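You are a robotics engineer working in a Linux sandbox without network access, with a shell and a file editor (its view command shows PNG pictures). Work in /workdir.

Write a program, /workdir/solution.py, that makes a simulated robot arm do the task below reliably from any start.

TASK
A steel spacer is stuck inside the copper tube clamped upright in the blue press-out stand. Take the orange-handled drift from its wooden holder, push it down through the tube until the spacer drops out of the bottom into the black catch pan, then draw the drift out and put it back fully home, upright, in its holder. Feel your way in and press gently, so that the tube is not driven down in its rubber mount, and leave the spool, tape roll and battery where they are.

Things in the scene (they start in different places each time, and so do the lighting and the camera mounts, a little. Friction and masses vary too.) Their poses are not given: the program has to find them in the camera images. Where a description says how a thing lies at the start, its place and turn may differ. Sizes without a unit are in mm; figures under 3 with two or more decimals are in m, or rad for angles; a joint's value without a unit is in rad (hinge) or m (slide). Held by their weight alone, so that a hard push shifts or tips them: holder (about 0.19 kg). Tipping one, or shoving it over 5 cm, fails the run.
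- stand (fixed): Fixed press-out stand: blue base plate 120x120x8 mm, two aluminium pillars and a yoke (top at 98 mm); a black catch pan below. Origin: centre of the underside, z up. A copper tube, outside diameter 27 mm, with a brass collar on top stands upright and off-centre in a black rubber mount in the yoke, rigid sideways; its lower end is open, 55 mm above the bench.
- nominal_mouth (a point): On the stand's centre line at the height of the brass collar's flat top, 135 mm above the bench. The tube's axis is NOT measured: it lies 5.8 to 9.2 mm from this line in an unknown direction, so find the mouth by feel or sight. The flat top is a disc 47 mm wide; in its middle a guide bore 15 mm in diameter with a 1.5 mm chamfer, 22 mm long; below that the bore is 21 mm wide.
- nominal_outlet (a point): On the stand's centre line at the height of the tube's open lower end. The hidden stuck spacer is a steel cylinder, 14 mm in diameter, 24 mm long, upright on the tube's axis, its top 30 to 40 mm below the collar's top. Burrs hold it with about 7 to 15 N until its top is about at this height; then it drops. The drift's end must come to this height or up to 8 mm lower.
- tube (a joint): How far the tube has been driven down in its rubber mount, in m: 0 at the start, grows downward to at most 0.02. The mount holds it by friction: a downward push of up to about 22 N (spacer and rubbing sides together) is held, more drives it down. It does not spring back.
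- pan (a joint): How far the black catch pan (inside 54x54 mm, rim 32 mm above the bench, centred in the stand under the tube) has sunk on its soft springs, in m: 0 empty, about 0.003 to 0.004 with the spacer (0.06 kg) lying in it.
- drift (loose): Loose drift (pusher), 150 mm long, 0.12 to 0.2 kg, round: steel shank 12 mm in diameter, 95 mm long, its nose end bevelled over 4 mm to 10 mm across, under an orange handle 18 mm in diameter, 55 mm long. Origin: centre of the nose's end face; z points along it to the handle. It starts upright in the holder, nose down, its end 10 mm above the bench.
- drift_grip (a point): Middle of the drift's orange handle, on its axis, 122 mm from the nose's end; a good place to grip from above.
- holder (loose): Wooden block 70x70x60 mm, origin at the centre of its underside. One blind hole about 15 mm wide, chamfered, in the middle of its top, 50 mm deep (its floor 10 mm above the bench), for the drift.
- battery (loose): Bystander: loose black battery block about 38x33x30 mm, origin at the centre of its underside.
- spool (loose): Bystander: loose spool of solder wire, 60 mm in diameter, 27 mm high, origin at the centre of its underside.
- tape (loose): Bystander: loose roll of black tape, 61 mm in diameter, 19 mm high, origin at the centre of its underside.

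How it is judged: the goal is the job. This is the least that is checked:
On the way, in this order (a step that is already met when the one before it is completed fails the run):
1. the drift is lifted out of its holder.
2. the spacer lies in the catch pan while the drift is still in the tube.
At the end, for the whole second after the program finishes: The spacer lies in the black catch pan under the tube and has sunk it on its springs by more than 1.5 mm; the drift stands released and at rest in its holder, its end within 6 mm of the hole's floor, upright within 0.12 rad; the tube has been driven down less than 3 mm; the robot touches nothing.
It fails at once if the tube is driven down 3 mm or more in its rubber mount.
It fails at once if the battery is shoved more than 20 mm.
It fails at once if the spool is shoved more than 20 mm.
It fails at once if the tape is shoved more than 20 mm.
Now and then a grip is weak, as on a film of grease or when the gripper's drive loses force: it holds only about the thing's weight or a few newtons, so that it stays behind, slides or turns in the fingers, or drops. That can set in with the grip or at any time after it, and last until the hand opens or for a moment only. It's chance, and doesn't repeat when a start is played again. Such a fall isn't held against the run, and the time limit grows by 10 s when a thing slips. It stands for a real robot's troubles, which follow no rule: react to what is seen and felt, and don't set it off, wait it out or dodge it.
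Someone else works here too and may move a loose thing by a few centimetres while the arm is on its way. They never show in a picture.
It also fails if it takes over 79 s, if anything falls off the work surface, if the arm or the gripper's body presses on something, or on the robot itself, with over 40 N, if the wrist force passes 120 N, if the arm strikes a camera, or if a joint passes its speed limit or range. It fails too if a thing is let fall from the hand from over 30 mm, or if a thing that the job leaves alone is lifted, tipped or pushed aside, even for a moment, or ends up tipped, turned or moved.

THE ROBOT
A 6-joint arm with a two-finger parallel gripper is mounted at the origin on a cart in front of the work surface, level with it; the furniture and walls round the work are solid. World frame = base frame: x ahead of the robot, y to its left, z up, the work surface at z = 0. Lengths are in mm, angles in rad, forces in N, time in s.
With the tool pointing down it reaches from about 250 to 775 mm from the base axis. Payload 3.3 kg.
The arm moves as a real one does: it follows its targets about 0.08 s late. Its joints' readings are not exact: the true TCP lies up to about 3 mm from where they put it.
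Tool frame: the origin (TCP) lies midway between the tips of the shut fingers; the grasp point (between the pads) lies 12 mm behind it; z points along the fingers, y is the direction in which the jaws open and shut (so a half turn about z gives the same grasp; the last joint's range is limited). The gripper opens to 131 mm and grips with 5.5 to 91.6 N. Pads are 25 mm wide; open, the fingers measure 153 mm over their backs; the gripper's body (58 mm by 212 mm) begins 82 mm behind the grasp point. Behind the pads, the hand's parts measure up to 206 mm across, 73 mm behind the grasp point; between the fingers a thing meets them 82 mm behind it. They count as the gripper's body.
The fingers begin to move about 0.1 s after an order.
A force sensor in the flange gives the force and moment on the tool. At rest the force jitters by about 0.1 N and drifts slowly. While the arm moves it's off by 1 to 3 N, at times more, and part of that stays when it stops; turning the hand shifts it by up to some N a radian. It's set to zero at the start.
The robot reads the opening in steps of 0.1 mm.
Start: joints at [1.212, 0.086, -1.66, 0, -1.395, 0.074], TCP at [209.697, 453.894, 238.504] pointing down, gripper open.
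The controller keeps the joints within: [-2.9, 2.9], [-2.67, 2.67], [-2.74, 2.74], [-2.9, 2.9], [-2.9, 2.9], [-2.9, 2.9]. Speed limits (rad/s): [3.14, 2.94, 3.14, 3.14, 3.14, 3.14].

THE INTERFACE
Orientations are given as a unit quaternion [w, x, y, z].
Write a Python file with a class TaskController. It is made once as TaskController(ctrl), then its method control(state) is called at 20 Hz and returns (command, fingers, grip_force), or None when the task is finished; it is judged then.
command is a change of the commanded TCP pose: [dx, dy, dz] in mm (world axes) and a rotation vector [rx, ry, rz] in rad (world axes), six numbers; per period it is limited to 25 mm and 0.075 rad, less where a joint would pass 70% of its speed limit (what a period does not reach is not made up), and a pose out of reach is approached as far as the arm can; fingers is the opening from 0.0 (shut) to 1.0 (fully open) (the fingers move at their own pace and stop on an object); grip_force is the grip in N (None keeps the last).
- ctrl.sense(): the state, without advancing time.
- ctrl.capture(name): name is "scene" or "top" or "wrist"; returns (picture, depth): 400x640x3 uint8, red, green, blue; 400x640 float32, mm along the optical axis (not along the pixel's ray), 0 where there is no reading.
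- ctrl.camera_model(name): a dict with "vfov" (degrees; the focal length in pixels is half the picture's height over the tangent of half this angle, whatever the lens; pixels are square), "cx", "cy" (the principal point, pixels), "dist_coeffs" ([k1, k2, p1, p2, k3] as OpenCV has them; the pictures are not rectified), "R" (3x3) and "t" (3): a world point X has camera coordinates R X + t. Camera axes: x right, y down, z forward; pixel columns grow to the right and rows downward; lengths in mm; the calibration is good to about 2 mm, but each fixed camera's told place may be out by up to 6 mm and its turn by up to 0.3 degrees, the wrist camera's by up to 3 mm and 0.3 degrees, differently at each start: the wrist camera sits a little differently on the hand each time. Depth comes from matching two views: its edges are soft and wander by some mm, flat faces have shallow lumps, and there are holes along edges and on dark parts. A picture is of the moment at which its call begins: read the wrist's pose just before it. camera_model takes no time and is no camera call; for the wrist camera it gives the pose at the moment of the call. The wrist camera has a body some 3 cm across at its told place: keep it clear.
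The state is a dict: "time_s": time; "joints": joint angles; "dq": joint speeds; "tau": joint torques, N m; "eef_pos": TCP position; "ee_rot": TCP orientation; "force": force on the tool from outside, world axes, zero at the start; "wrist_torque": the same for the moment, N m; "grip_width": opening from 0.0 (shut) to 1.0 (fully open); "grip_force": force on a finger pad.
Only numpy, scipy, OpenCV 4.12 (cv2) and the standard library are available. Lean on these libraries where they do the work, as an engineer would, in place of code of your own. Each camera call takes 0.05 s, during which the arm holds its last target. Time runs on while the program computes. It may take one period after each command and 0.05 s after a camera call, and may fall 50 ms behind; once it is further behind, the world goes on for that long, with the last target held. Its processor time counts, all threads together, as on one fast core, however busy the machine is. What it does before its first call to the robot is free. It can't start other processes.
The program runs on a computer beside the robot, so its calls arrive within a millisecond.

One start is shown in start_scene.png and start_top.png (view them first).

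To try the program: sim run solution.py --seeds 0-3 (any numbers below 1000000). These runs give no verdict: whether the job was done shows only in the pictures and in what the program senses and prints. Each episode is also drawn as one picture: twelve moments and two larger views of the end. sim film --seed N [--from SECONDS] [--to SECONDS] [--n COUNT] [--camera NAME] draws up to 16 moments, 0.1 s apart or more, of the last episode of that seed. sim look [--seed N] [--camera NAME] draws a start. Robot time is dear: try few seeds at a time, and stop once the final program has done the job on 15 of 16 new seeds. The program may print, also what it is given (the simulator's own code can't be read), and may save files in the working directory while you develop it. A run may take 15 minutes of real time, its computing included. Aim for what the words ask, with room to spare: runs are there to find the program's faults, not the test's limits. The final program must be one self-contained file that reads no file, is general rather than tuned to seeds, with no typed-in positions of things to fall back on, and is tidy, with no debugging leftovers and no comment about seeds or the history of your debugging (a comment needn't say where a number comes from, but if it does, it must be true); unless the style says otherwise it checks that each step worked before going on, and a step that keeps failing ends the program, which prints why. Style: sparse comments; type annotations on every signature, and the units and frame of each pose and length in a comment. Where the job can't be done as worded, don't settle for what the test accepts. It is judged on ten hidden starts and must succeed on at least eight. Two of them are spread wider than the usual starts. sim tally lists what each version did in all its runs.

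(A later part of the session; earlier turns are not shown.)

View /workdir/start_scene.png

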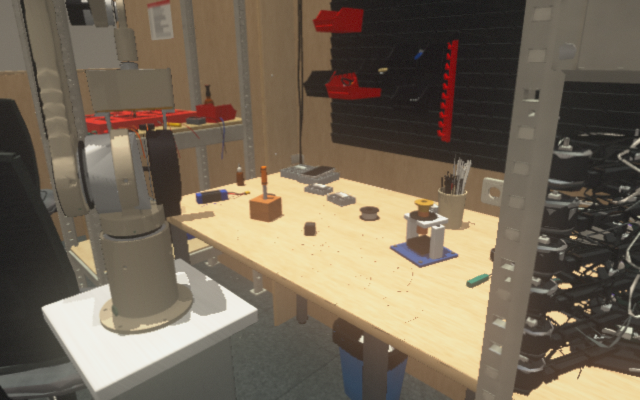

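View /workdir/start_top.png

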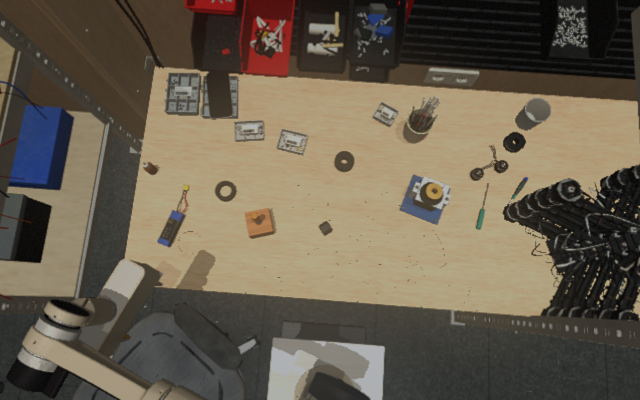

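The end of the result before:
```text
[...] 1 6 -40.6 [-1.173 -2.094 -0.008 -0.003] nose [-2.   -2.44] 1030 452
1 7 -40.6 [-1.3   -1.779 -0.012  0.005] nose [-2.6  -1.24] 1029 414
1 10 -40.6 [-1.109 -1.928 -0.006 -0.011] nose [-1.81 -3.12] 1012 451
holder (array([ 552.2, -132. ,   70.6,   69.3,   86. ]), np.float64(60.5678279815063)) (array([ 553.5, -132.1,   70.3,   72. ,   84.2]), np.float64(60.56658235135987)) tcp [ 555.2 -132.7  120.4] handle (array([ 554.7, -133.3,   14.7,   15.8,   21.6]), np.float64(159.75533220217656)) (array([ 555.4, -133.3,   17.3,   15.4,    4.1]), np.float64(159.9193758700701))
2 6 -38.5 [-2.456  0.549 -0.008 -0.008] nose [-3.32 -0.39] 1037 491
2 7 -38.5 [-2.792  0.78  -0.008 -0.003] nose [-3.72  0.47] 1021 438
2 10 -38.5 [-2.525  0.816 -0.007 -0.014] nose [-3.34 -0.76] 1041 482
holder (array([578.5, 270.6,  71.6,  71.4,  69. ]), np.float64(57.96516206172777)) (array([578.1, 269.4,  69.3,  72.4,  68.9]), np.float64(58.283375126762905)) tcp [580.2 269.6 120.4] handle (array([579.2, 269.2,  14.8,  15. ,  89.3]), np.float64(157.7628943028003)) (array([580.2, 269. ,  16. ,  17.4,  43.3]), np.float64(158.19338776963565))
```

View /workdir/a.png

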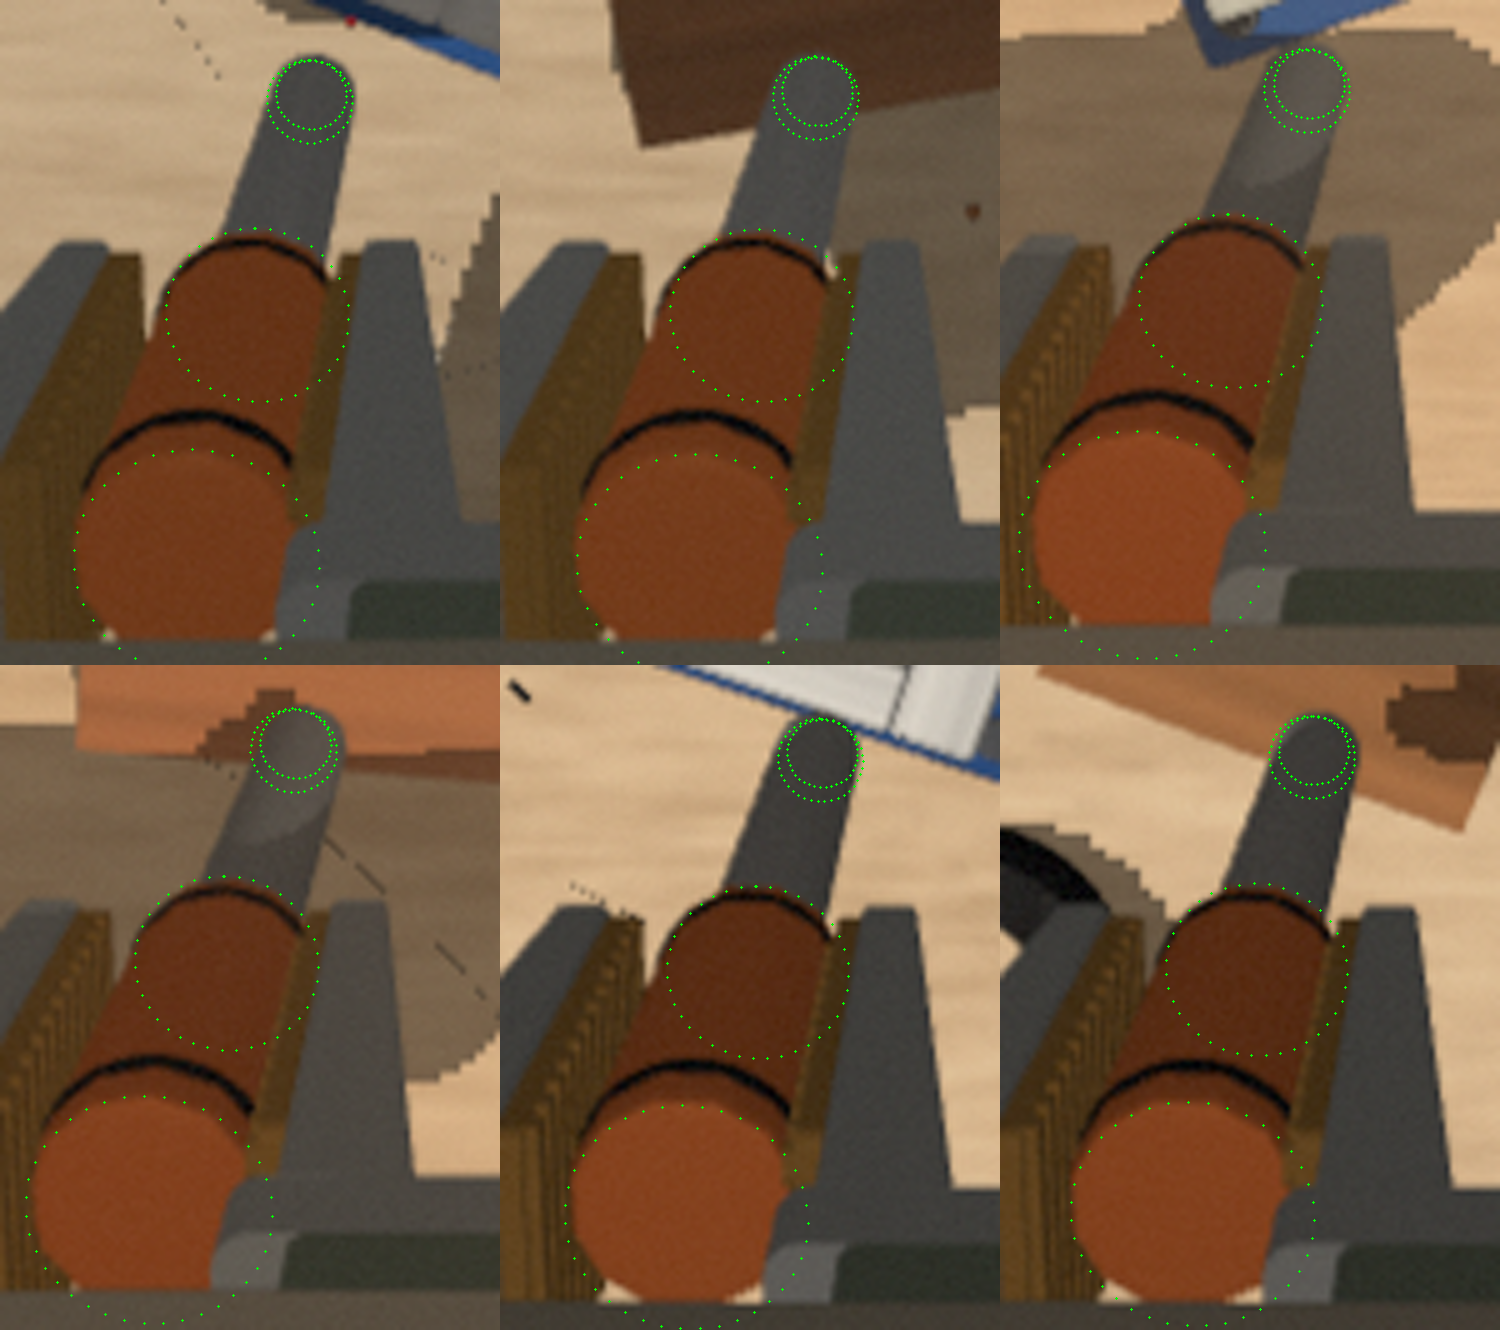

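```bash
cd /workdir; cat > solution.py <<'E'
"""Press the spacer out of the tube with the drift, then put the drift back in its holder.

Lengths are in mm, angles in rad, forces in N and times in s. Positions and directions are in
the world frame unless a comment names the tool frame.
"""
from __future__ import annotations

from dataclasses import dataclass
from typing import Any, Generator, TypeVar

import cv2
import numpy as np
from scipy.optimize import least_squares
from scipy.spatial.transform import Rotation

T = TypeVar("T")
Command = tuple[np.ndarray, float, float]
Steps = Generator[Command, None, T]

PERIOD = 0.05  # s
UP = np.array([0.0, 0.0, 1.0])  # world
AHEAD = np.array([1.0, 0.0, 0.0])  # world
HAND_DOWN = Rotation.from_rotvec(np.pi * AHEAD)  # tool to world, camera away from the robot

# The parts, mm.
DRIFT_LENGTH, HANDLE_LENGTH = 150.0, 55.0
HANDLE_RADIUS, SHANK_RADIUS = 9.0, 6.0
COLLAR_HEIGHT, COLLAR_WIDTH = 135.0, 47.0
HOLDER_HEIGHT, HOLDER_WIDTH, HOLE_DEPTH = 60.0, 70.0, 50.0
SPACER_DEPTH, OUTLET_DEPTH = 30.0, 80.0  # below the collar's top

# The hand, mm.
FULL_OPENING, OPENING = 131.0, 80.0
PAD_SETBACK = 12.0  # grasp point behind the TCP
GRIP_FROM_BUTT = 28.0  # along the drift
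SLIP_LIMIT = 3.0  # along the drift
CARRY_HEIGHT = 175.0  # world z of the nose
TRAVEL_HEIGHT = 285.0  # world z of the empty hand's TCP

GRIP_FORCE, TOUCH_FORCE, PRESS_FORCE = 70.0, 5.0, 18.5  # N
MAX_SETBACKS = 7


class Setback(Exception):
    """A step did not work; the job may go on from the present state."""


class Slip(Setback):
    """The drift moved in the fingers or left them."""


@dataclass
class Drift:
    butt: np.ndarray  # centre of the handle's end face, mm, world or tool frame
    axis: np.ndarray  # unit vector from butt to nose, same frame

    def at(self, distance: float) -> np.ndarray:
        """The point on the axis `distance` mm from the butt."""
        return self.butt + distance * self.axis

    @property
    def nose(self) -> np.ndarray:
        return self.at(DRIFT_LENGTH)

    def gap(self, points: np.ndarray, on_handle: np.ndarray) -> np.ndarray:
        """Signed distance, mm, of each point from the handle's or the shank's surface."""
        along = (points - self.butt) @ self.axis
        across = np.linalg.norm(points - self.butt - np.outer(along, self.axis), axis=1)
        radial = across - np.where(on_handle, HANDLE_RADIUS, SHANK_RADIUS)
        start = np.where(on_handle, 0.0, HANDLE_LENGTH)
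        end = np.where(on_handle, HANDLE_LENGTH, DRIFT_LENGTH)
        return np.maximum(radial, np.maximum(start - along, along - end))


@dataclass
class Socket:
    """A flat top with a hole for the drift in its middle."""
    name: str
    mouth: np.ndarray  # centre of the top, mm, world
    width: float  # of the top, mm


@dataclass
class View:
    eye: np.ndarray  # camera centre, mm, world
    rays: np.ndarray  # per pixel, world, one unit long along the optical axis
    points: np.ndarray  # per pixel, mm, world; NaN without a depth reading
    tint: np.ndarray  # per pixel, red, green and blue as shares of the bench's colour
    bench: float  # world z at which this camera sees the bench, mm

    @property
    def redness(self) -> np.ndarray:
        return self.tint[..., 0] / self.tint[..., 1]

    def on_plane(self, rays: np.ndarray, height: float) -> np.ndarray:
        """Where the rays meet the level plane at world z `height`, mm, world."""
        return self.eye + rays * (height - self.eye[2]) / rays[:, 2:]

    def within(self, centre: np.ndarray, radius: float) -> np.ndarray:
        """Pixels within `radius` mm of the vertical through `centre` (mm, world)."""
        x, y = self.points[..., 0] - centre[0], self.points[..., 1] - centre[1]
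        return x * x + y * y < radius ** 2


class Camera:
    def __init__(self, ctrl: Any, name: str, model: dict[str, Any]) -> None:
        self.ctrl, self.name = ctrl, name
        focal = 200.0 / np.tan(np.radians(model["vfov"]) / 2)
        matrix = np.array([[focal, 0, model["cx"]], [0, focal, model["cy"]], [0, 0, 1]])
        x, y = cv2.initInverseRectificationMap(
            matrix, np.asarray(model["dist_coeffs"]), np.eye(3), np.eye(3), (640, 400), cv2.CV_32FC1)
        self.rays = np.dstack([x, y, np.ones_like(x)])

    def look(self) -> View:
        model = self.ctrl.camera_model(self.name)
        picture, depth = self.ctrl.capture(self.name)
        eye = -model["R"].T @ model["t"]
        rays = cv2.transform(self.rays, model["R"].T)
        points = rays * np.where(depth > 0, depth, np.nan)[..., None] + eye.astype(np.float32)
        colour = picture.astype(np.float32) + 4
        coarse = points[::8, ::8]
        bench = (np.abs(coarse[..., 2]) < 20) & in_reach(coarse)
        if not bench.any():
            raise Setback(f"the {self.name} camera does not see the bench")
        tint = colour / np.median(colour[::8, ::8][bench], axis=0)
        return View(eye, rays, points, tint, float(np.median(coarse[bench][:, 2])))


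def unit(vector: np.ndarray) -> np.ndarray:
    return vector / np.linalg.norm(vector)


def in_reach(points: np.ndarray) -> np.ndarray:
    """Which points (mm, world) lie over the part of the bench that the hand reaches."""
    x, y = points[..., 0], points[..., 1]
    return (x > 250) & (x * x + y * y < 775 ** 2)


def blobs(mask: np.ndarray, least: int) -> list[np.ndarray]:
    """Masks of the connected patches with at least `least` pixels."""
    closed = cv2.morphologyEx(mask.astype(np.uint8), cv2.MORPH_CLOSE, np.ones((3, 3), np.uint8))
    count, labels, stats, _ = cv2.connectedComponentsWithStats(closed)
    return [(labels == i) & mask for i in range(1, count) if stats[i, cv2.CC_STAT_AREA] >= least]


def find_sockets(view: View) -> tuple[Socket, Socket]:
    """Rough places of the holder and the tube in the top camera's view."""
    height, reach = view.points[..., 2] - view.bench, in_reach(view.points)
    red, green, blue = np.moveaxis(view.tint, -1, 0)
    plate = reach & (height < 60) & (blue > 2 * red)
    wood = blobs(reach & (height > 35) & (height < 80) & (red > 1.15 * green), 100)
    brass = blobs(reach & (height > 95) & (height < 155) & (green > 1.2 * blue), 40)
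    if not wood or not brass:
        raise Setback("the holder or the stand is not in the top view")
    collars = [view.on_plane(view.rays[blob], COLLAR_HEIGHT).mean(axis=0) for blob in brass]
    collar = max(collars, key=lambda point: np.sum(plate & view.within(point, 90)))
    holder = view.on_plane(view.rays[max(wood, key=np.sum)], HOLDER_HEIGHT).mean(axis=0)
    return Socket("holder", holder, HOLDER_WIDTH), Socket("tube", collar, COLLAR_WIDTH)


def find_mouth(view: View, socket: Socket) -> tuple[np.ndarray, bool]:
    """Centre of the socket's top (mm, world), and whether its whole width was seen."""
    height = view.points[..., 2]
    near = view.within(socket.mouth, 110)
    patches = blobs(near & (np.abs(height - socket.mouth[2]) < 9), 600)
    if not patches:
        raise Setback(f"the {socket.name} is not in the wrist view")
    patch = max(patches, key=np.sum)
    level = float(np.median(height[patch]))
    top = (patch & (np.abs(height - level) < 5)).astype(np.uint8)
    top = cv2.morphologyEx(top, cv2.MORPH_OPEN, np.ones((3, 3), np.uint8))
    contour = max(cv2.findContours(top, cv2.RETR_EXTERNAL, cv2.CHAIN_APPROX_NONE)[0], key=len)[:, 0]
    edge = view.on_plane(view.rays[contour[:, 1], contour[:, 0]], level)[:, :2]
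    centre, sides, degrees = cv2.minAreaRect(edge.astype(np.float32))
    turn = Rotation.from_euler("z", degrees, degrees=True).as_matrix()[:2, :2]
    norm = np.inf if socket.name == "holder" else 2  # a square or a circle
    fit = least_squares(lambda p: np.linalg.norm((edge - p[:2]) @ turn, norm, axis=1) - p[2],
                        [*centre, max(sides) / 2], loss="cauchy", f_scale=0.7)
    return np.array([*fit.x[:2], level]), bool(np.abs(np.array(sides) - socket.width).max() < 6)


def fit_drift(handle: np.ndarray, others: np.ndarray, eye: np.ndarray, axes: np.ndarray) -> Drift | None:
    """Fit the drift to points on its handle and to others, some of them on its shank.

    The search starts from the best of the unit vectors `axes`. Points and `eye` are in mm, and
    all share one frame.
    """
    if len(handle) < 120:
        return None
    centre = np.median(handle, axis=0)
    handle = handle[np.linalg.norm(handle - centre, axis=1) < HANDLE_LENGTH]
    others = others[np.linalg.norm(others - centre, axis=1) < DRIFT_LENGTH]
    handle, others = handle[::1 + len(handle) // 500], others[::1 + len(others) // 1500]
    points = np.vstack([handle, others])
    on_handle = np.arange(len(points)) < len(handle)

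    def guess(axis: np.ndarray) -> Drift:
        side = unit(np.cross(axis, eye - centre))
        frame = np.array([axis, side, np.cross(side, axis)])
        low, middle, high = np.percentile(handle @ frame.T, [3, 50, 97], axis=0)
        return Drift(np.array([low[0], middle[1], high[2] - HANDLE_RADIUS]) @ frame, axis)

    drift = max(map(guess, axes), key=lambda d: np.exp(-(d.gap(points, on_handle) / 3) ** 2).sum())
    for band in (6.0, 3.0):
        along = (points - drift.butt) @ drift.axis
        clear_of_ends = (along > HANDLE_LENGTH + 15) & (along < DRIFT_LENGTH - 12)
        used = (np.abs(drift.gap(points, on_handle)) < band) & (on_handle | clear_of_ends)
        if np.sum(used & on_handle) < 60 or np.sum(used & ~on_handle) < 8:
            return None
        inliers, kinds, axis = points[used], on_handle[used], drift.axis
        fit = least_squares(lambda p: Drift(p[:3], unit(axis + p[3:] / 100)).gap(inliers, kinds),
                            [*drift.butt, 0, 0, 0], loss="cauchy", f_scale=0.6, ftol=1e-4, max_nfev=15)
        drift = Drift(fit.x[:3], unit(axis + fit.x[3:] / 100))
    return drift


def find_standing_drift(view: View, socket: Socket) -> Drift | None:
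    above = view.within(socket.mouth, 35) & (view.points[..., 2] > socket.mouth[2] + 4)
    orange = view.redness > 1.4
    return fit_drift(view.points[above & orange], view.points[above & ~orange], view.eye, -UP[None])


class TaskController:
    def __init__(self, ctrl: Any) -> None:
        self.ctrl = ctrl
        self.state = ctrl.sense()
        self.top = Camera(ctrl, "top", ctrl.camera_model("top"))
        self.wrist = Camera(ctrl, "wrist", ctrl.camera_model("wrist"))
        self.opening = OPENING  # ordered, mm
        self.force_zero = np.zeros(3)
        self.held: Drift | None = None  # tool frame
        self.seat: Socket | None = None  # the socket that the drift is in
        self.pressed = False
        self.steps = self.run()

    def control(self, state: dict[str, Any]) -> Command | None:
        self.state = state
        return next(self.steps, None)

    def report(self, text: str) -> None:
        print(f"{self.state['time_s']:5.1f} s  {text}")

    # Sensing

    @property
    def position(self) -> np.ndarray:
        """The TCP, mm, world."""
        return np.asarray(self.state["eef_pos"])

    @property
    def rotation(self) -> Rotation:
        """Tool to world."""
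        return Rotation.from_quat(np.roll(self.state["ee_rot"], -1))

    @property
    def force(self) -> np.ndarray:
        return self.state["force"] - self.force_zero

    @property
    def width(self) -> float:
        """Between the pads, mm."""
        return self.state["grip_width"] * FULL_OPENING

    @property
    def nose(self) -> np.ndarray:
        """The held drift's nose, mm, world."""
        return self.position + self.rotation.apply(self.held.nose)

    def see_held(self) -> Drift:
        """The drift between the fingers, mm, tool frame."""
        self.state = self.ctrl.sense()
        view = self.wrist.look()
        near = view.within(self.position, DRIFT_LENGTH) & (view.points[..., 2] > 25)
        if self.seat:
            near &= view.points[..., 2] > self.seat.mouth[2] + 4
        matrix = self.rotation.as_matrix()
        points, orange = (view.points[near] - self.position) @ matrix, view.redness[near] > 1.4
        between = np.abs(points[:, 1]) < 12
        handle = between & orange & (np.linalg.norm(points + PAD_SETBACK * UP, axis=1) < 70)
        others = between & ~orange & (np.linalg.norm(points + 2 * PAD_SETBACK * UP, axis=1) > 35) & (points[:, 2] > -25)
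        turns = np.outer(np.arange(-1.2, 1.21, 0.08), [0, 1, 0])
        axes = self.held.axis[None] if self.seat else Rotation.from_rotvec(turns).apply(UP)
        drift = fit_drift(points[handle], points[others], (view.eye - self.position) @ matrix, axes)
        if drift is None:
            raise Slip("the drift is not seen in the fingers")
        return drift

    def measure_held(self) -> None:
        fits = [self.see_held() for _ in range(3)]
        self.held = Drift(np.median([fit.butt for fit in fits], axis=0),
                          unit(np.median([fit.axis for fit in fits], axis=0)))

    def check_grip(self) -> None:
        slide = (self.see_held().butt - self.held.butt) @ self.held.axis
        if abs(slide) > SLIP_LIMIT:
            raise Slip(f"the drift slid {slide:.0f} mm in the fingers")

    # Motion

    def step(self, shift: np.ndarray | None = None, turn: np.ndarray | None = None) -> Steps[None]:
        """One period: shift the TCP (mm, world) and turn the tool (rotation vector, world)."""
        command = np.concatenate([np.zeros(3) if part is None else part for part in (shift, turn)])
        yield command, self.opening / FULL_OPENING, GRIP_FORCE
        if self.held and self.width < SHANK_RADIUS:
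            self.held = None
            raise Slip("the drift left the fingers")

    def wait(self, seconds: float) -> Steps[None]:
        for _ in range(round(seconds / PERIOD)):
            yield from self.step()

    def zero_force(self) -> Steps[None]:
        readings = []
        for _ in range(4):
            yield from self.step()
            readings.append(self.state["force"])
        self.force_zero = np.mean(readings, axis=0)

    def move(self, target: np.ndarray, rotation: Rotation, point: np.ndarray | None = None,
             speed: float = 350.0, tolerance: float = 4.0) -> Steps[None]:
        """Take `point` (mm, tool frame; the TCP by default) straight to `target` (mm, world)."""
        point = np.zeros(3) if point is None else point
        first, last = self.rotation, self.position
        start = last + first.apply(point)
        turn = (rotation * first.inv()).as_rotvec()
        distance, angle = np.linalg.norm(target - start), np.linalg.norm(turn)
        seconds = max(1.5 * distance / speed, np.sqrt(distance / 200), 1.4 * angle, np.sqrt(1.5 * angle))
        shares = (1 - np.cos(np.linspace(0, np.pi, 2 + int(seconds / PERIOD)))) / 2
        for share, gain in zip(shares[1:], np.diff(shares)):
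            tcp = start + share * (target - start) - (Rotation.from_rotvec(share * turn) * first).apply(point)
            yield from self.step(tcp - last, gain * turn)
            last = tcp
        yield from self.wait(0.15)
        for _ in range(40):
            shift, turn = last - self.position, (rotation * self.rotation.inv()).as_rotvec()
            if np.linalg.norm(shift) + 50 * np.linalg.norm(turn) < tolerance:
                return
            yield from self.step(0.25 * np.clip(shift, -20, 20), 0.25 * np.clip(turn, -0.1, 0.1))
        if np.linalg.norm(shift) > 5:
            raise Setback(f"the hand does not reach {last.round()}")

    def travel(self, target: np.ndarray, rotation: Rotation) -> Steps[None]:
        """Take the empty hand's TCP to `target` (mm, world) over everything on the bench."""
        if np.linalg.norm((target - self.position)[:2]) > 100:
            if self.position[2] < TRAVEL_HEIGHT - 60:
                yield from self.move(np.array([*self.position[:2], TRAVEL_HEIGHT]), self.rotation)
            yield from self.move(np.array([*target[:2], TRAVEL_HEIGHT]), rotation)
        yield from self.move(target, rotation)

    def upright(self) -> Rotation:
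        """The tool's orientation in which the held drift points straight down."""
        return Rotation.align_vectors(-UP, HAND_DOWN.apply(self.held.axis))[0] * HAND_DOWN

    def move_nose(self, target: np.ndarray, speed: float = 300.0, tolerance: float = 4.0) -> Steps[None]:
        """Take the held drift's nose to `target` (mm, world), with the drift upright."""
        yield from self.move(target, self.upright(), self.held.nose, speed, tolerance)

    def feel(self, socket: Socket, depth: float, speed: float, limit: float) -> Steps[bool]:
        """Slide the nose along the socket's axis to `depth` mm below its mouth, at `speed` mm/s.

        Gives way to side forces. Returns False if the resistance reaches `limit` N first.
        """
        goal = socket.mouth[2] - depth
        sign = np.sign(goal - self.nose[2])
        velocity, previous = 0.0, self.force
        for tick in range(int((1.5 * abs(goal - self.nose[2]) / speed + 3) / PERIOD)):
            left = sign * (goal - self.nose[2])
            force, previous = (self.force + previous) / 2, self.force
            if left < 0.4:
                return True
            if -sign * force[2] > limit:
                return False
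            side = np.linalg.norm(force[:2])
            if side > 1.5:
                socket.mouth[:2] += force[:2] / side * min(0.04 * (side - 1.5), 0.25)
            velocity = min(speed, velocity + 15, 2 + 4 * left)
            shift = 0.2 * (socket.mouth - self.nose)
            shift[2] = sign * velocity * PERIOD
            yield from self.step(shift)
            if self.seat and tick % 8 == 7:
                self.check_grip()
        return False

    def set_fingers(self, opening: float) -> Steps[None]:
        """Order `opening` mm and wait until the fingers stand still."""
        self.opening = opening
        yield from self.wait(0.25)
        for _ in range(50):
            before = self.width
            yield from self.wait(0.1)
            if abs(self.width - before) < 0.15:
                return

    # The job

    def locate(self, socket: Socket) -> Steps[None]:
        """Measure the socket's mouth from close by, with the hand out of the line of sight."""
        for _ in range(4):
            if self.held:
                yield from self.move_nose(socket.mouth - 48 * AHEAD + 30 * UP)
            else:
                yield from self.travel(socket.mouth - 25 * AHEAD + 150 * UP, HAND_DOWN)
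            centres, whole = zip(*(find_mouth(self.wrist.look(), socket) for _ in range(2)))
            before, socket.mouth = socket.mouth, np.mean(centres, axis=0)
            if all(whole) and np.linalg.norm(socket.mouth - before) < 15:
                return
        raise Setback(f"no clear view of the {socket.name}")

    def find_drift(self) -> Steps[Drift]:
        yield from self.locate(self.seat)
        drift = find_standing_drift(self.wrist.look(), self.seat)
        if drift is None:
            raise Setback(f"the drift is not in the {self.seat.name}")
        return drift

    def take_standing(self, drift: Drift) -> Steps[None]:
        """Grip the drift from above; closing, the jaws push it onto the socket's axis."""
        target = drift.at(GRIP_FROM_BUTT) - PAD_SETBACK * UP
        target[1] = self.seat.mouth[1]
        yield from self.move(np.array([*target[:2], drift.butt[2] + 12]), HAND_DOWN)
        yield from self.move(target, HAND_DOWN, speed=120, tolerance=1.0)
        mouth, _ = find_mouth(self.wrist.look(), self.seat)
        if np.linalg.norm(mouth - self.seat.mouth) > 6:
            yield from self.move(target + 70 * UP, HAND_DOWN)
            raise Setback(f"the {self.seat.name} has been moved")
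        yield from self.set_fingers(0.0)
        if abs(self.width - 2 * HANDLE_RADIUS) > 3:
            yield from self.release()
            raise Setback("the fingers missed the handle")
        self.held = Drift(-(GRIP_FROM_BUTT + PAD_SETBACK) * UP, UP)
        self.measure_held()
        yield from self.move_nose(np.array([*self.seat.mouth[:2], self.nose[2] + 2]), tolerance=1.0)
        yield from self.zero_force()

    def draw_out(self) -> Steps[None]:
        if not (yield from self.feel(self.seat, -4, 60, 15)):
            raise Setback(f"the drift sticks in the {self.seat.name}")
        self.report(f"drift drawn out of the {self.seat.name}")
        self.seat = None

    def enter(self, socket: Socket) -> Steps[None]:
        """Carry the drift to the socket and feel its nose in."""
        if np.linalg.norm((socket.mouth - self.nose)[:2]) > 100:
            yield from self.move_nose(np.array([*self.nose[:2], CARRY_HEIGHT]))
            yield from self.move_nose(np.array([socket.mouth[0] - 48, socket.mouth[1], CARRY_HEIGHT]))
        for aim in ([0, 0], [0, 0], [3, 0], [-3, 0], [0, 3], [0, -3]):
            yield from self.locate(socket)
            self.measure_held()
            socket.mouth[:2] += aim
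            yield from self.move_nose(socket.mouth + 7 * UP, tolerance=0.8)
            self.check_grip()
            yield from self.zero_force()
            if (yield from self.feel(socket, 7, 9, TOUCH_FORCE)):
                self.check_grip()
                self.seat = socket
                return
            self.report(f"the nose is on the rim of the {socket.name}")
            yield from self.move_nose(self.nose + 20 * UP)
        raise Setback(f"the hole in the {socket.name} was not found")

    def press(self) -> Steps[None]:
        if self.nose[2] > self.tube.mouth[2] - SPACER_DEPTH + 5:
            yield from self.feel(self.tube, SPACER_DEPTH - 4, 25, TOUCH_FORCE)
        for depth in (OUTLET_DEPTH + 4, OUTLET_DEPTH + 7):
            if not (yield from self.feel(self.tube, depth, 14, PRESS_FORCE)):
                resistance = self.force[2]
                yield from self.feel(self.tube, self.tube.mouth[2] - self.nose[2] - 3, 14, PRESS_FORCE)
                raise Setback(f"the press stopped at {resistance:.0f} N")
            yield from self.wait(0.6)
            self.check_grip()
            if self.force[2] < TOUCH_FORCE:
                self.pressed = True
                self.report("the nose is past the outlet and free: the spacer is out")
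                return
        raise Setback("the spacer still resists at the outlet")

    def set_down(self) -> Steps[None]:
        """Lower the drift in its socket until it is borne, and let go."""
        self.measure_held()
        floor = HOLE_DEPTH if self.seat is self.holder else DRIFT_LENGTH - HANDLE_LENGTH
        floor = min(floor, self.position[2] - self.nose[2] - 8)
        if self.seat.mouth[2] - self.nose[2] < floor - 4:
            yield from self.feel(self.seat, floor - 4, 35 if self.seat is self.holder else 14, TOUCH_FORCE)
        yield from self.feel(self.seat, floor + 2, 8, 3)
        yield from self.release()

    def release(self) -> Steps[None]:
        self.held = None
        yield from self.set_fingers(OPENING)
        yield from self.move(self.position - self.rotation.apply(70 * UP), self.rotation)

    def is_home(self, drift: Drift) -> bool:
        lift = drift.nose[2] - (self.holder.mouth[2] - HOLE_DEPTH)
        return self.seat is self.holder and lift < 4 and drift.axis @ -UP > np.cos(0.1)

    def work(self, slipped: bool) -> Steps[None]:
        """Do what is left of the job, from whatever state it is in."""
        if slipped and self.held and self.seat:
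            yield from self.set_down()
        while True:
            if not self.held:
                yield from self.set_fingers(OPENING)
                drift = yield from self.find_drift()
                if self.pressed and self.is_home(drift):
                    return
                yield from self.take_standing(drift)
            goal = self.holder if self.pressed else self.tube
            if self.seat and self.seat is not goal:
                yield from self.draw_out()
            if not self.seat:
                yield from self.enter(goal)
            yield from self.press() if goal is self.tube else self.set_down()

    def run(self) -> Steps[None]:
        self.holder, self.tube = find_sockets(self.top.look())
        self.seat = self.holder
        slipped = False
        for _ in range(MAX_SETBACKS):
            try:
                yield from self.work(slipped)
                self.report("done: the drift is home")
                return
            except Setback as setback:
                self.report(str(setback))
                slipped = isinstance(setback, Slip)
        self.report("giving up: the steps above keep failing")
E
cat > devtail.py <<'E'

import pickle as _pk
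_Base=TaskController
class TaskController(_Base):
    def __init__(s,ctrl):
        s.log=[];s.shots=[];s.tag=None
        super().__init__(ctrl)
        cap=ctrl.capture
        class W:
            def camera_model(w,n): w.m=ctrl.camera_model(n); w.st=ctrl.sense(); return w.m
            def capture(w,n):
                r=cap(n); s.shots.append((w.st,w.m,r[0],r[1],n)); return r
        s.top.ctrl=s.wrist.ctrl=W()
    def control(s,state):
        try: r=super().control(state)
        except Exception:
            import traceback;print(traceback.format_exc());r=None
        s.log.append((state,s.force.copy(),s.nose if s.held else np.zeros(3),s.seat.mouth.copy() if s.seat else np.zeros(3)))
        if r is None or (state['time_s']>77 and not s.tag):
            s.tag='d/r_%d_%d.pkl'%tuple(s.first);print(s.tag)
            _pk.dump((s.shots,s.log),open(s.tag,'wb'))
        return r
    def locate(s,k):
        if not hasattr(s,'first'): s.first=s.tube.mouth[:2].copy()
        b=k.mouth.copy();yield from super().locate(k);s.report(f'  locate {k.name} {k.mouth.round(1)} d={(k.mouth-b).round(1)}')
    def measure_held(s):
        super().measure_held();s.report(f'  held {s.held.butt.round(1)} {s.held.axis.round(3)}')
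    def feel(s,k,d,v,l):
        n=len(s.log);b=k.mouth.copy()
        r=yield from super().feel(k,d,v,l)
        F=np.array([x[1] for x in s.log[n:]]+[s.force])
        s.report(f'  feel {k.name} {d:.0f} {r} at {k.mouth[2]-s.nose[2]:.1f} Fz {F[:,2].min():.1f}..{F[:,2].max():.1f} side {np.linalg.norm(F[:,:2],axis=1).max():.1f} gave {(k.mouth-b)[:2].round(1)}')
        return r
E
cat solution.py devtail.py > dev.py; sim run dev.py --seeds 0-1
```

```text
seed 0: ran (23.26 s, 0.11 s of it while the program computed)
  peaks (forces smoothed over 0.04 s; joint_speed as a share of its limit): {'wrist_N': 4.04, 'joint_speed': 0.23}
  printed:
      3.8 s    locate holder [594.1 158.1  60.4] d=[-3.7  1.6  0.4]
      6.4 s    held [  0.6   1.6 -40.8] [-0.004 -0.007  1.   ]
      8.4 s    feel holder -4 True at -3.9 Fz -0.9..0.5 side 2.0 gave [0. 0.]
      8.4 s  drift drawn out of the holder
     11.8 s    locate tube [ 518.9 -204.   135. ] d=[-7.4 -0.2 -0. ]
     12.0 s    held [  0.6   2.  -40.7] [-0.002 -0.019  1.   ]
     16.1 s    feel tube 7 True at 6.7 Fz -0.5..0.6 side 0.9 gave [0. 0.]
     17.1 s    feel tube 26 True at 25.6 Fz -0.2..0.7 side 0.7 gave [0. 0.]
     21.6 s  the drift is not seen in the fingers
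     21.6 s  the drift is not seen in the fingers
     21.7 s  the drift is not seen in the fingers
     21.7 s  the drift is not seen in the fingers
     21.8 s  the drift is not seen in the fingers
     21.8 s  the drift is not seen in the fingers
     21.9 s  the drift is not seen in the fingers
     21.9 s  giving up: the steps above keep failing
    d/r_526_-203.pkl
seed 1: ran (24.37 s, 0.07 s of it while the program computed)
  peaks (forces smoothed over 0.04 s; joint_speed as a share of its limit): {'wrist_N': 3.9, 'joint_speed': 0.29}
  printed:
      4.6 s    locate holder [ 553.3 -132.    60.5] d=[ 4.6 -8.2  0.5]
      7.2 s    held [  0.7  -2.  -40.5] [-0.009  0.004  1.   ]
      9.3 s    feel holder -4 True at -3.8 Fz -1.4..1.0 side 1.2 gave [0. 0.]
      9.3 s  drift drawn out of the holder
     12.7 s    locate tube [565.  237.9 135.2] d=[ 2.4 -6.4  0.2]
     12.9 s    held [  0.9  -1.6 -40.5] [-0.005 -0.008  1.   ]
     17.3 s    feel tube 7 True at 6.8 Fz 0.1..1.5 side 2.1 gave [-0.  0.]
     18.3 s    feel tube 26 True at 25.6 Fz 0.5..1.2 side 2.0 gave [-0.  0.]
     22.7 s  the drift is not seen in the fingers
     22.8 s  the drift is not seen in the fingers
     22.8 s  the drift is not seen in the fingers
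     22.9 s  the drift is not seen in the fingers
     22.9 s  the drift is not seen in the fingers
     23.0 s  the drift is not seen in the fingers
     23.0 s  the drift is not seen in the fingers
     23.0 s  giving up: the steps above keep failing
    d/r_562_244.pkl
seed 0 drawn, picture: /workdir/pics/film_11_0.png
seed 1 drawn, picture: /workdir/pics/film_11_1.png
2 run
```

```bash
cd /workdir; cat > lg.py <<'E'
import pickle,sys,numpy as np
np.set_printoptions(suppress=True,linewidth=200)
sh,log=pickle.load(open(sys.argv[1],'rb'));a,b,k=map(float,sys.argv[2:5])
for s,f,n,m in [l for l in log if a<=l[0]['time_s']<=b][::int(k)]:
    print('%.2f'%s['time_s'],s['eef_pos'].round(1),(n-m).round(1),f.round(1),round(s['grip_width']*131,1),round(s['grip_force']))
E
python3 lg.py d/r_526_-203.pkl 12 22 2
```

```text
12.11 [ 478.9 -202.9  274.2] [ 479.7 -202.8  165. ] [0.8 0.3 0.1] 16.9 70
12.21 [ 480.3 -202.7  272.1] [ 481.  -202.6  162.8] [-0.8 -0.4  1.3] 16.9 70
12.31 [ 488.1 -201.5  265.9] [ 488.6 -201.3  156.7] [-0.2  0.5  0.4] 16.9 70
12.41 [ 501.3 -201.6  258.8] [ 501.7 -202.   149.6] [-0.1  1.2 -0.3] 16.9 70
12.51 [ 512.7 -201.8  251.9] [ 513.  -202.6  142.7] [ 1.2  1.7 -1. ] 16.9 70
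12.61 [ 518.1 -201.6  248.3] [ 518.1 -202.5  139.1] [ 1.4  0.9 -0.6] 16.9 70
12.71 [ 518.4 -201.8  248.3] [ 518.4 -202.8  139.1] [0.7 0.3 0.6] 16.9 70
12.81 [ 518.4 -201.9  248.8] [ 518.5 -203.   139.5] [ 0.8  1.  -0.3] 16.9 70
12.91 [ 518.4 -202.   250.9] [ 519.  -203.3  141.7] [ 0.5  0.1 -0.2] 16.9 70
13.01 [ 518.5 -202.1  252.5] [ 519.3 -203.4  143.3] [ 0.9 -0.1  0.3] 16.9 70
13.11 [ 518.7 -202.2  253. ] [ 519.6 -203.5  143.7] [ 0.8  0.6 -0.1] 16.9 70
13.21 [ 518.9 -202.4  253.2] [ 519.8 -203.8  144. ] [0.9 0.3 0.1] 16.9 70
13.31 [ 518.6 -203.2  253.3] [ 519.6 -204.6  144. ] [ 0.6  0.1 -0.3] 16.9 70
13.41 [ 518.4 -203.7  252.5] [ 519.2 -205.   143.3] [0.4 0.3 0.1] 16.9 70
13.51 [ 518.3 -203.7  250.9] [ 518.8 -205.   141.6] [0.4 0.8 0. ] 16.9 70
13.61 [ 518.3 -203.7  249.9] [ 518.6 -204.9  140.7] [ 0.8  0.5 -0. ] 16.9 70
13.71 [ 518.2 -203.7  249.9] [ 518.5 -204.9  140.6] [0.7 0.1 0.2] 16.9 70
13.81 [ 517.7 -203.6  249.9] [ 517.9 -204.7  140.6] [0.5 0.3 0.2] 16.9 70
13.91 [ 517.7 -203.5  249.8] [ 517.8 -204.7  140.6] [0.8 0.4 0.4] 16.9 70
14.01 [ 517.8 -203.3  250.1] [ 518.  -204.5  140.8] [0.7 0.3 0.1] 16.9 70
14.11 [ 518.2 -202.5  251.3] [ 518.6 -203.7  142.1] [0.6 0.5 0.4] 16.9 70
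14.26 [ 518.6 -201.7  252.9] [ 519.3 -203.   143.7] [ 0.5  0.2 -0. ] 16.9 70
14.36 [ 518.7 -201.4  253.1] [ 519.5 -202.8  143.9] [-0.1 -0.1 -0.2] 16.9 70
14.46 [ 518.7 -201.1  253.1] [ 519.5 -202.4  143.8] [ 0.2 -0.3  0.1] 16.9 70
14.56 [ 518.  -200.8  252.1] [ 518.5 -202.   142.9] [ 0.1 -0.3 -0. ] 16.9 70
14.66 [ 517.8 -200.7  251.1] [ 518.3 -201.9  141.9] [-0.3 -0.  -0.5] 16.9 70
14.76 [ 518.7 -201.   251. ] [ 519.6 -202.2  141.8] [ 0.2  0.3 -0.1] 16.9 70
14.86 [ 519.  -201.9  250.7] [ 520.  -203.2  141.5] [-0.1 -0.1  0. ] 16.9 70
14.96 [ 518.3 -203.   249.5] [ 519.4 -204.3  140.3] [-0.1  0.2  0.4] 16.9 70
15.06 [ 517.7 -203.6  248.2] [ 518.7 -204.9  139. ] [-0.1  0.4  0.3] 16.9 70
15.16 [ 517.6 -203.7  247. ] [ 518.5 -204.9  137.8] [-0.4  0.2  0.1] 16.9 70
15.26 [ 517.6 -203.7  245.7] [ 518.5 -204.9  136.4] [-0.1 -0.   0.1] 16.9 70
15.36 [ 517.6 -203.7  244.4] [ 518.4 -204.9  135.2] [ 0.3 -0.3 -0.1] 16.9 70
15.46 [ 517.6 -203.7  243.3] [ 518.4 -204.9  134.1] [0.3 0.3 0.4] 16.9 70
15.56 [ 517.7 -203.7  242.4] [ 518.5 -204.9  133.1] [-0.  -0.6  0.2] 16.9 70
15.66 [ 517.8 -203.6  241.5] [ 518.5 -204.8  132.2] [ 0.8 -0.2 -0.3] 16.9 70
15.76 [ 518.  -202.9  240.5] [ 518.8 -204.1  131.3] [0.9 0.2 0.2] 16.9 70
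15.86 [ 518.3 -202.2  239.6] [ 519.1 -203.4  130.4] [0.  0.2 0. ] 16.9 70
15.96 [ 518.4 -201.9  238.7] [ 519.2 -203.1  129.5] [0.1 0.4 0. ] 16.9 70
16.06 [ 518.4 -201.9  237.8] [ 519.2 -203.1  128.6] [0.4 0.  0.1] 16.9 70
16.21 [ 518.4 -201.9  237. ] [ 0.3  0.9 -7.2] [-0.1  0.   0.1] 16.9 70
16.31 [ 518.7 -202.   235.9] [ 0.7  0.8 -8.3] [-0.  -0.5  0.7] 16.9 70
16.41 [ 518.5 -201.9  233.2] [  0.4   0.9 -11. ] [-0.3 -0.2  0.4] 16.9 70
16.51 [ 518.2 -201.8  230.4] [  0.    1.  -13.8] [0.4 0.5 0.1] 16.9 70
16.66 [ 518.1 -202.1  227.3] [ -0.1   0.6 -16.9] [-0.2  0.5  0.2] 16.9 70
16.76 [ 518.2 -203.   225.8] [  0.2  -0.2 -18.4] [-0.1  0.6  0.3] 16.9 70
16.86 [ 518.  -203.5  223.2] [ -0.   -0.7 -21. ] [ 0.5 -0.1  0.4] 16.9 70
16.96 [ 517.7 -203.5  220.6] [ -0.4  -0.7 -23.6] [-0.1 -0.4 -0.2] 16.9 70
17.11 [ 517.6 -203.4  218.6] [ -0.6  -0.7 -25.6] [0.1 0.4 0.7] 16.9 70
17.21 [ 518.  -203.6  218.2] [ -0.1  -0.8 -26. ] [0.3 0.1 0.2] 16.9 70
17.31 [ 518.1 -203.6  216.9] [  0.   -0.8 -27.3] [-0.3  0.   0.1] 16.9 70
17.41 [ 517.8 -203.5  215.2] [ -0.3  -0.7 -29. ] [ 0.3 -0.2 -0.2] 16.9 70
17.51 [ 517.7 -203.5  213.8] [ -0.5  -0.7 -30.4] [ 0.  -0.5 -0.4] 16.9 70
17.66 [ 517.8 -203.2  212.4] [ -0.3  -0.5 -31.8] [-0.5  0.2 -0. ] 16.9 70
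17.76 [ 518.3 -202.6  211.2] [  0.3   0.2 -33. ] [-0.4  0.3  0.1] 16.9 70
17.86 [ 518.4 -202.1  209.6] [  0.3   0.7 -34.5] [ 0.2  0.7 -0.2] 16.9 70
17.96 [ 518.3 -202.   208.2] [  0.2   0.8 -36. ] [0.  0.4 0.5] 16.9 70
18.11 [ 518.3 -202.   206.8] [  0.2   0.8 -37.4] [0.2 0.2 0.4] 16.9 70
18.21 [ 518.6 -202.   205.8] [  0.6   0.7 -38.4] [-0.6  0.3  3.5] 16.9 70
18.31 [ 518.7 -202.1  204.7] [  0.7   0.7 -39.5] [-0.2 -0.2  4.5] 16.9 70
18.41 [ 518.5 -202.   203.1] [  0.5   0.8 -41.1] [-0.1 -0.1  4.5] 16.9 70
18.56 [ 518.3 -201.9  201.4] [  0.3   0.8 -42.8] [-0.2  0.2  4.9] 16.9 70
18.66 [ 518.2 -202.3  200.1] [  0.2   0.4 -44.1] [0.7 1.1 3.7] 16.9 70
18.76 [ 517.9 -203.   198.6] [ -0.2  -0.2 -45.6] [0.4 0.7 4.3] 16.9 70
18.86 [ 517.6 -203.4  197.1] [ -0.4  -0.6 -47.1] [0.7 1.  4.1] 16.9 70
19.01 [ 517.6 -203.6  195.6] [ -0.5  -0.8 -48.6] [0.6 0.2 3.9] 16.9 70
19.11 [ 517.7 -203.6  194.4] [ -0.4  -0.8 -49.8] [0.6 0.1 4.4] 16.9 70
19.21 [ 517.7 -203.6  192.8] [ -0.4  -0.8 -51.4] [0.3 0.5 4.2] 16.9 70
19.31 [ 517.7 -203.6  191.4] [ -0.4  -0.8 -52.8] [0.1 0.3 3.9] 16.9 70
19.46 [ 517.7 -203.6  189.9] [ -0.4  -0.8 -54.3] [0.2 0.5 4.2] 16.9 70
19.56 [ 517.8 -203.6  188.8] [ -0.3  -0.8 -55.4] [ 0.7 -0.   4.3] 16.9 70
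19.66 [ 517.9 -203.1  187.2] [ -0.2  -0.3 -57. ] [-0.2  0.1  4.4] 16.9 70
19.76 [ 518.1 -202.4  185.8] [ -0.    0.4 -58.4] [-0.3 -0.5  4. ] 16.9 70
19.91 [ 518.3 -201.9  184.3] [  0.2   1.  -59.9] [-0.5 -0.4  4.2] 16.9 70
20.01 [ 518.4 -201.9  183.1] [  0.3   0.9 -61.1] [-0.7  0.1  3.9] 16.9 70
20.11 [ 518.5 -201.9  181.6] [  0.4   0.9 -62.6] [-0.2 -0.4  4.1] 16.9 70
20.21 [ 518.5 -202.   180.2] [  0.3   0.8 -64. ] [-0.8  0.2  4.2] 16.9 70
20.36 [ 518.5 -202.   178.8] [  0.4   0.7 -65.4] [-1.   0.1  4.1] 16.9 70
20.46 [ 518.6 -202.   177.6] [  0.5   0.7 -66.6] [-0.5 -0.   3.9] 16.9 70
20.56 [ 518.4 -202.3  176.1] [  0.4   0.5 -68.1] [0.1 0.6 3.8] 16.9 70
20.66 [ 518.2 -202.9  174.6] [  0.1  -0.2 -69.6] [0.6 0.8 3.4] 16.9 70
20.81 [ 517.9 -203.6  173.3] [ -0.1  -0.9 -70.9] [0.1 0.9 4.2] 16.9 70
20.91 [ 517.9 -203.7  172.1] [ -0.1  -0.9 -72.1] [0.5 0.4 3.6] 16.9 70
21.01 [ 517.8 -203.6  170.5] [ -0.2  -0.9 -73.7] [0.4 0.6 3.7] 16.9 70
21.11 [ 517.4 -203.5  168.9] [ -0.7  -0.7 -75.3] [0.9 0.1 2.2] 16.9 70
21.26 [ 517.2 -203.4  167. ] [ -1.   -0.6 -77.2] [0.5 0.2 0.6] 16.9 70
21.36 [ 517.5 -203.5  165.9] [ -0.7  -0.7 -78.3] [0.  0.3 0.9] 16.9 70
21.46 [ 517.8 -203.7  164.6] [ -0.4  -1.  -79.6] [-0.1  0.6 -0.1] 16.9 70
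21.56 [ 518.1 -203.3  163.3] [  0.2   0.7 -82. ] [-0.7 -0.8 -0.1] 16.9 70
```

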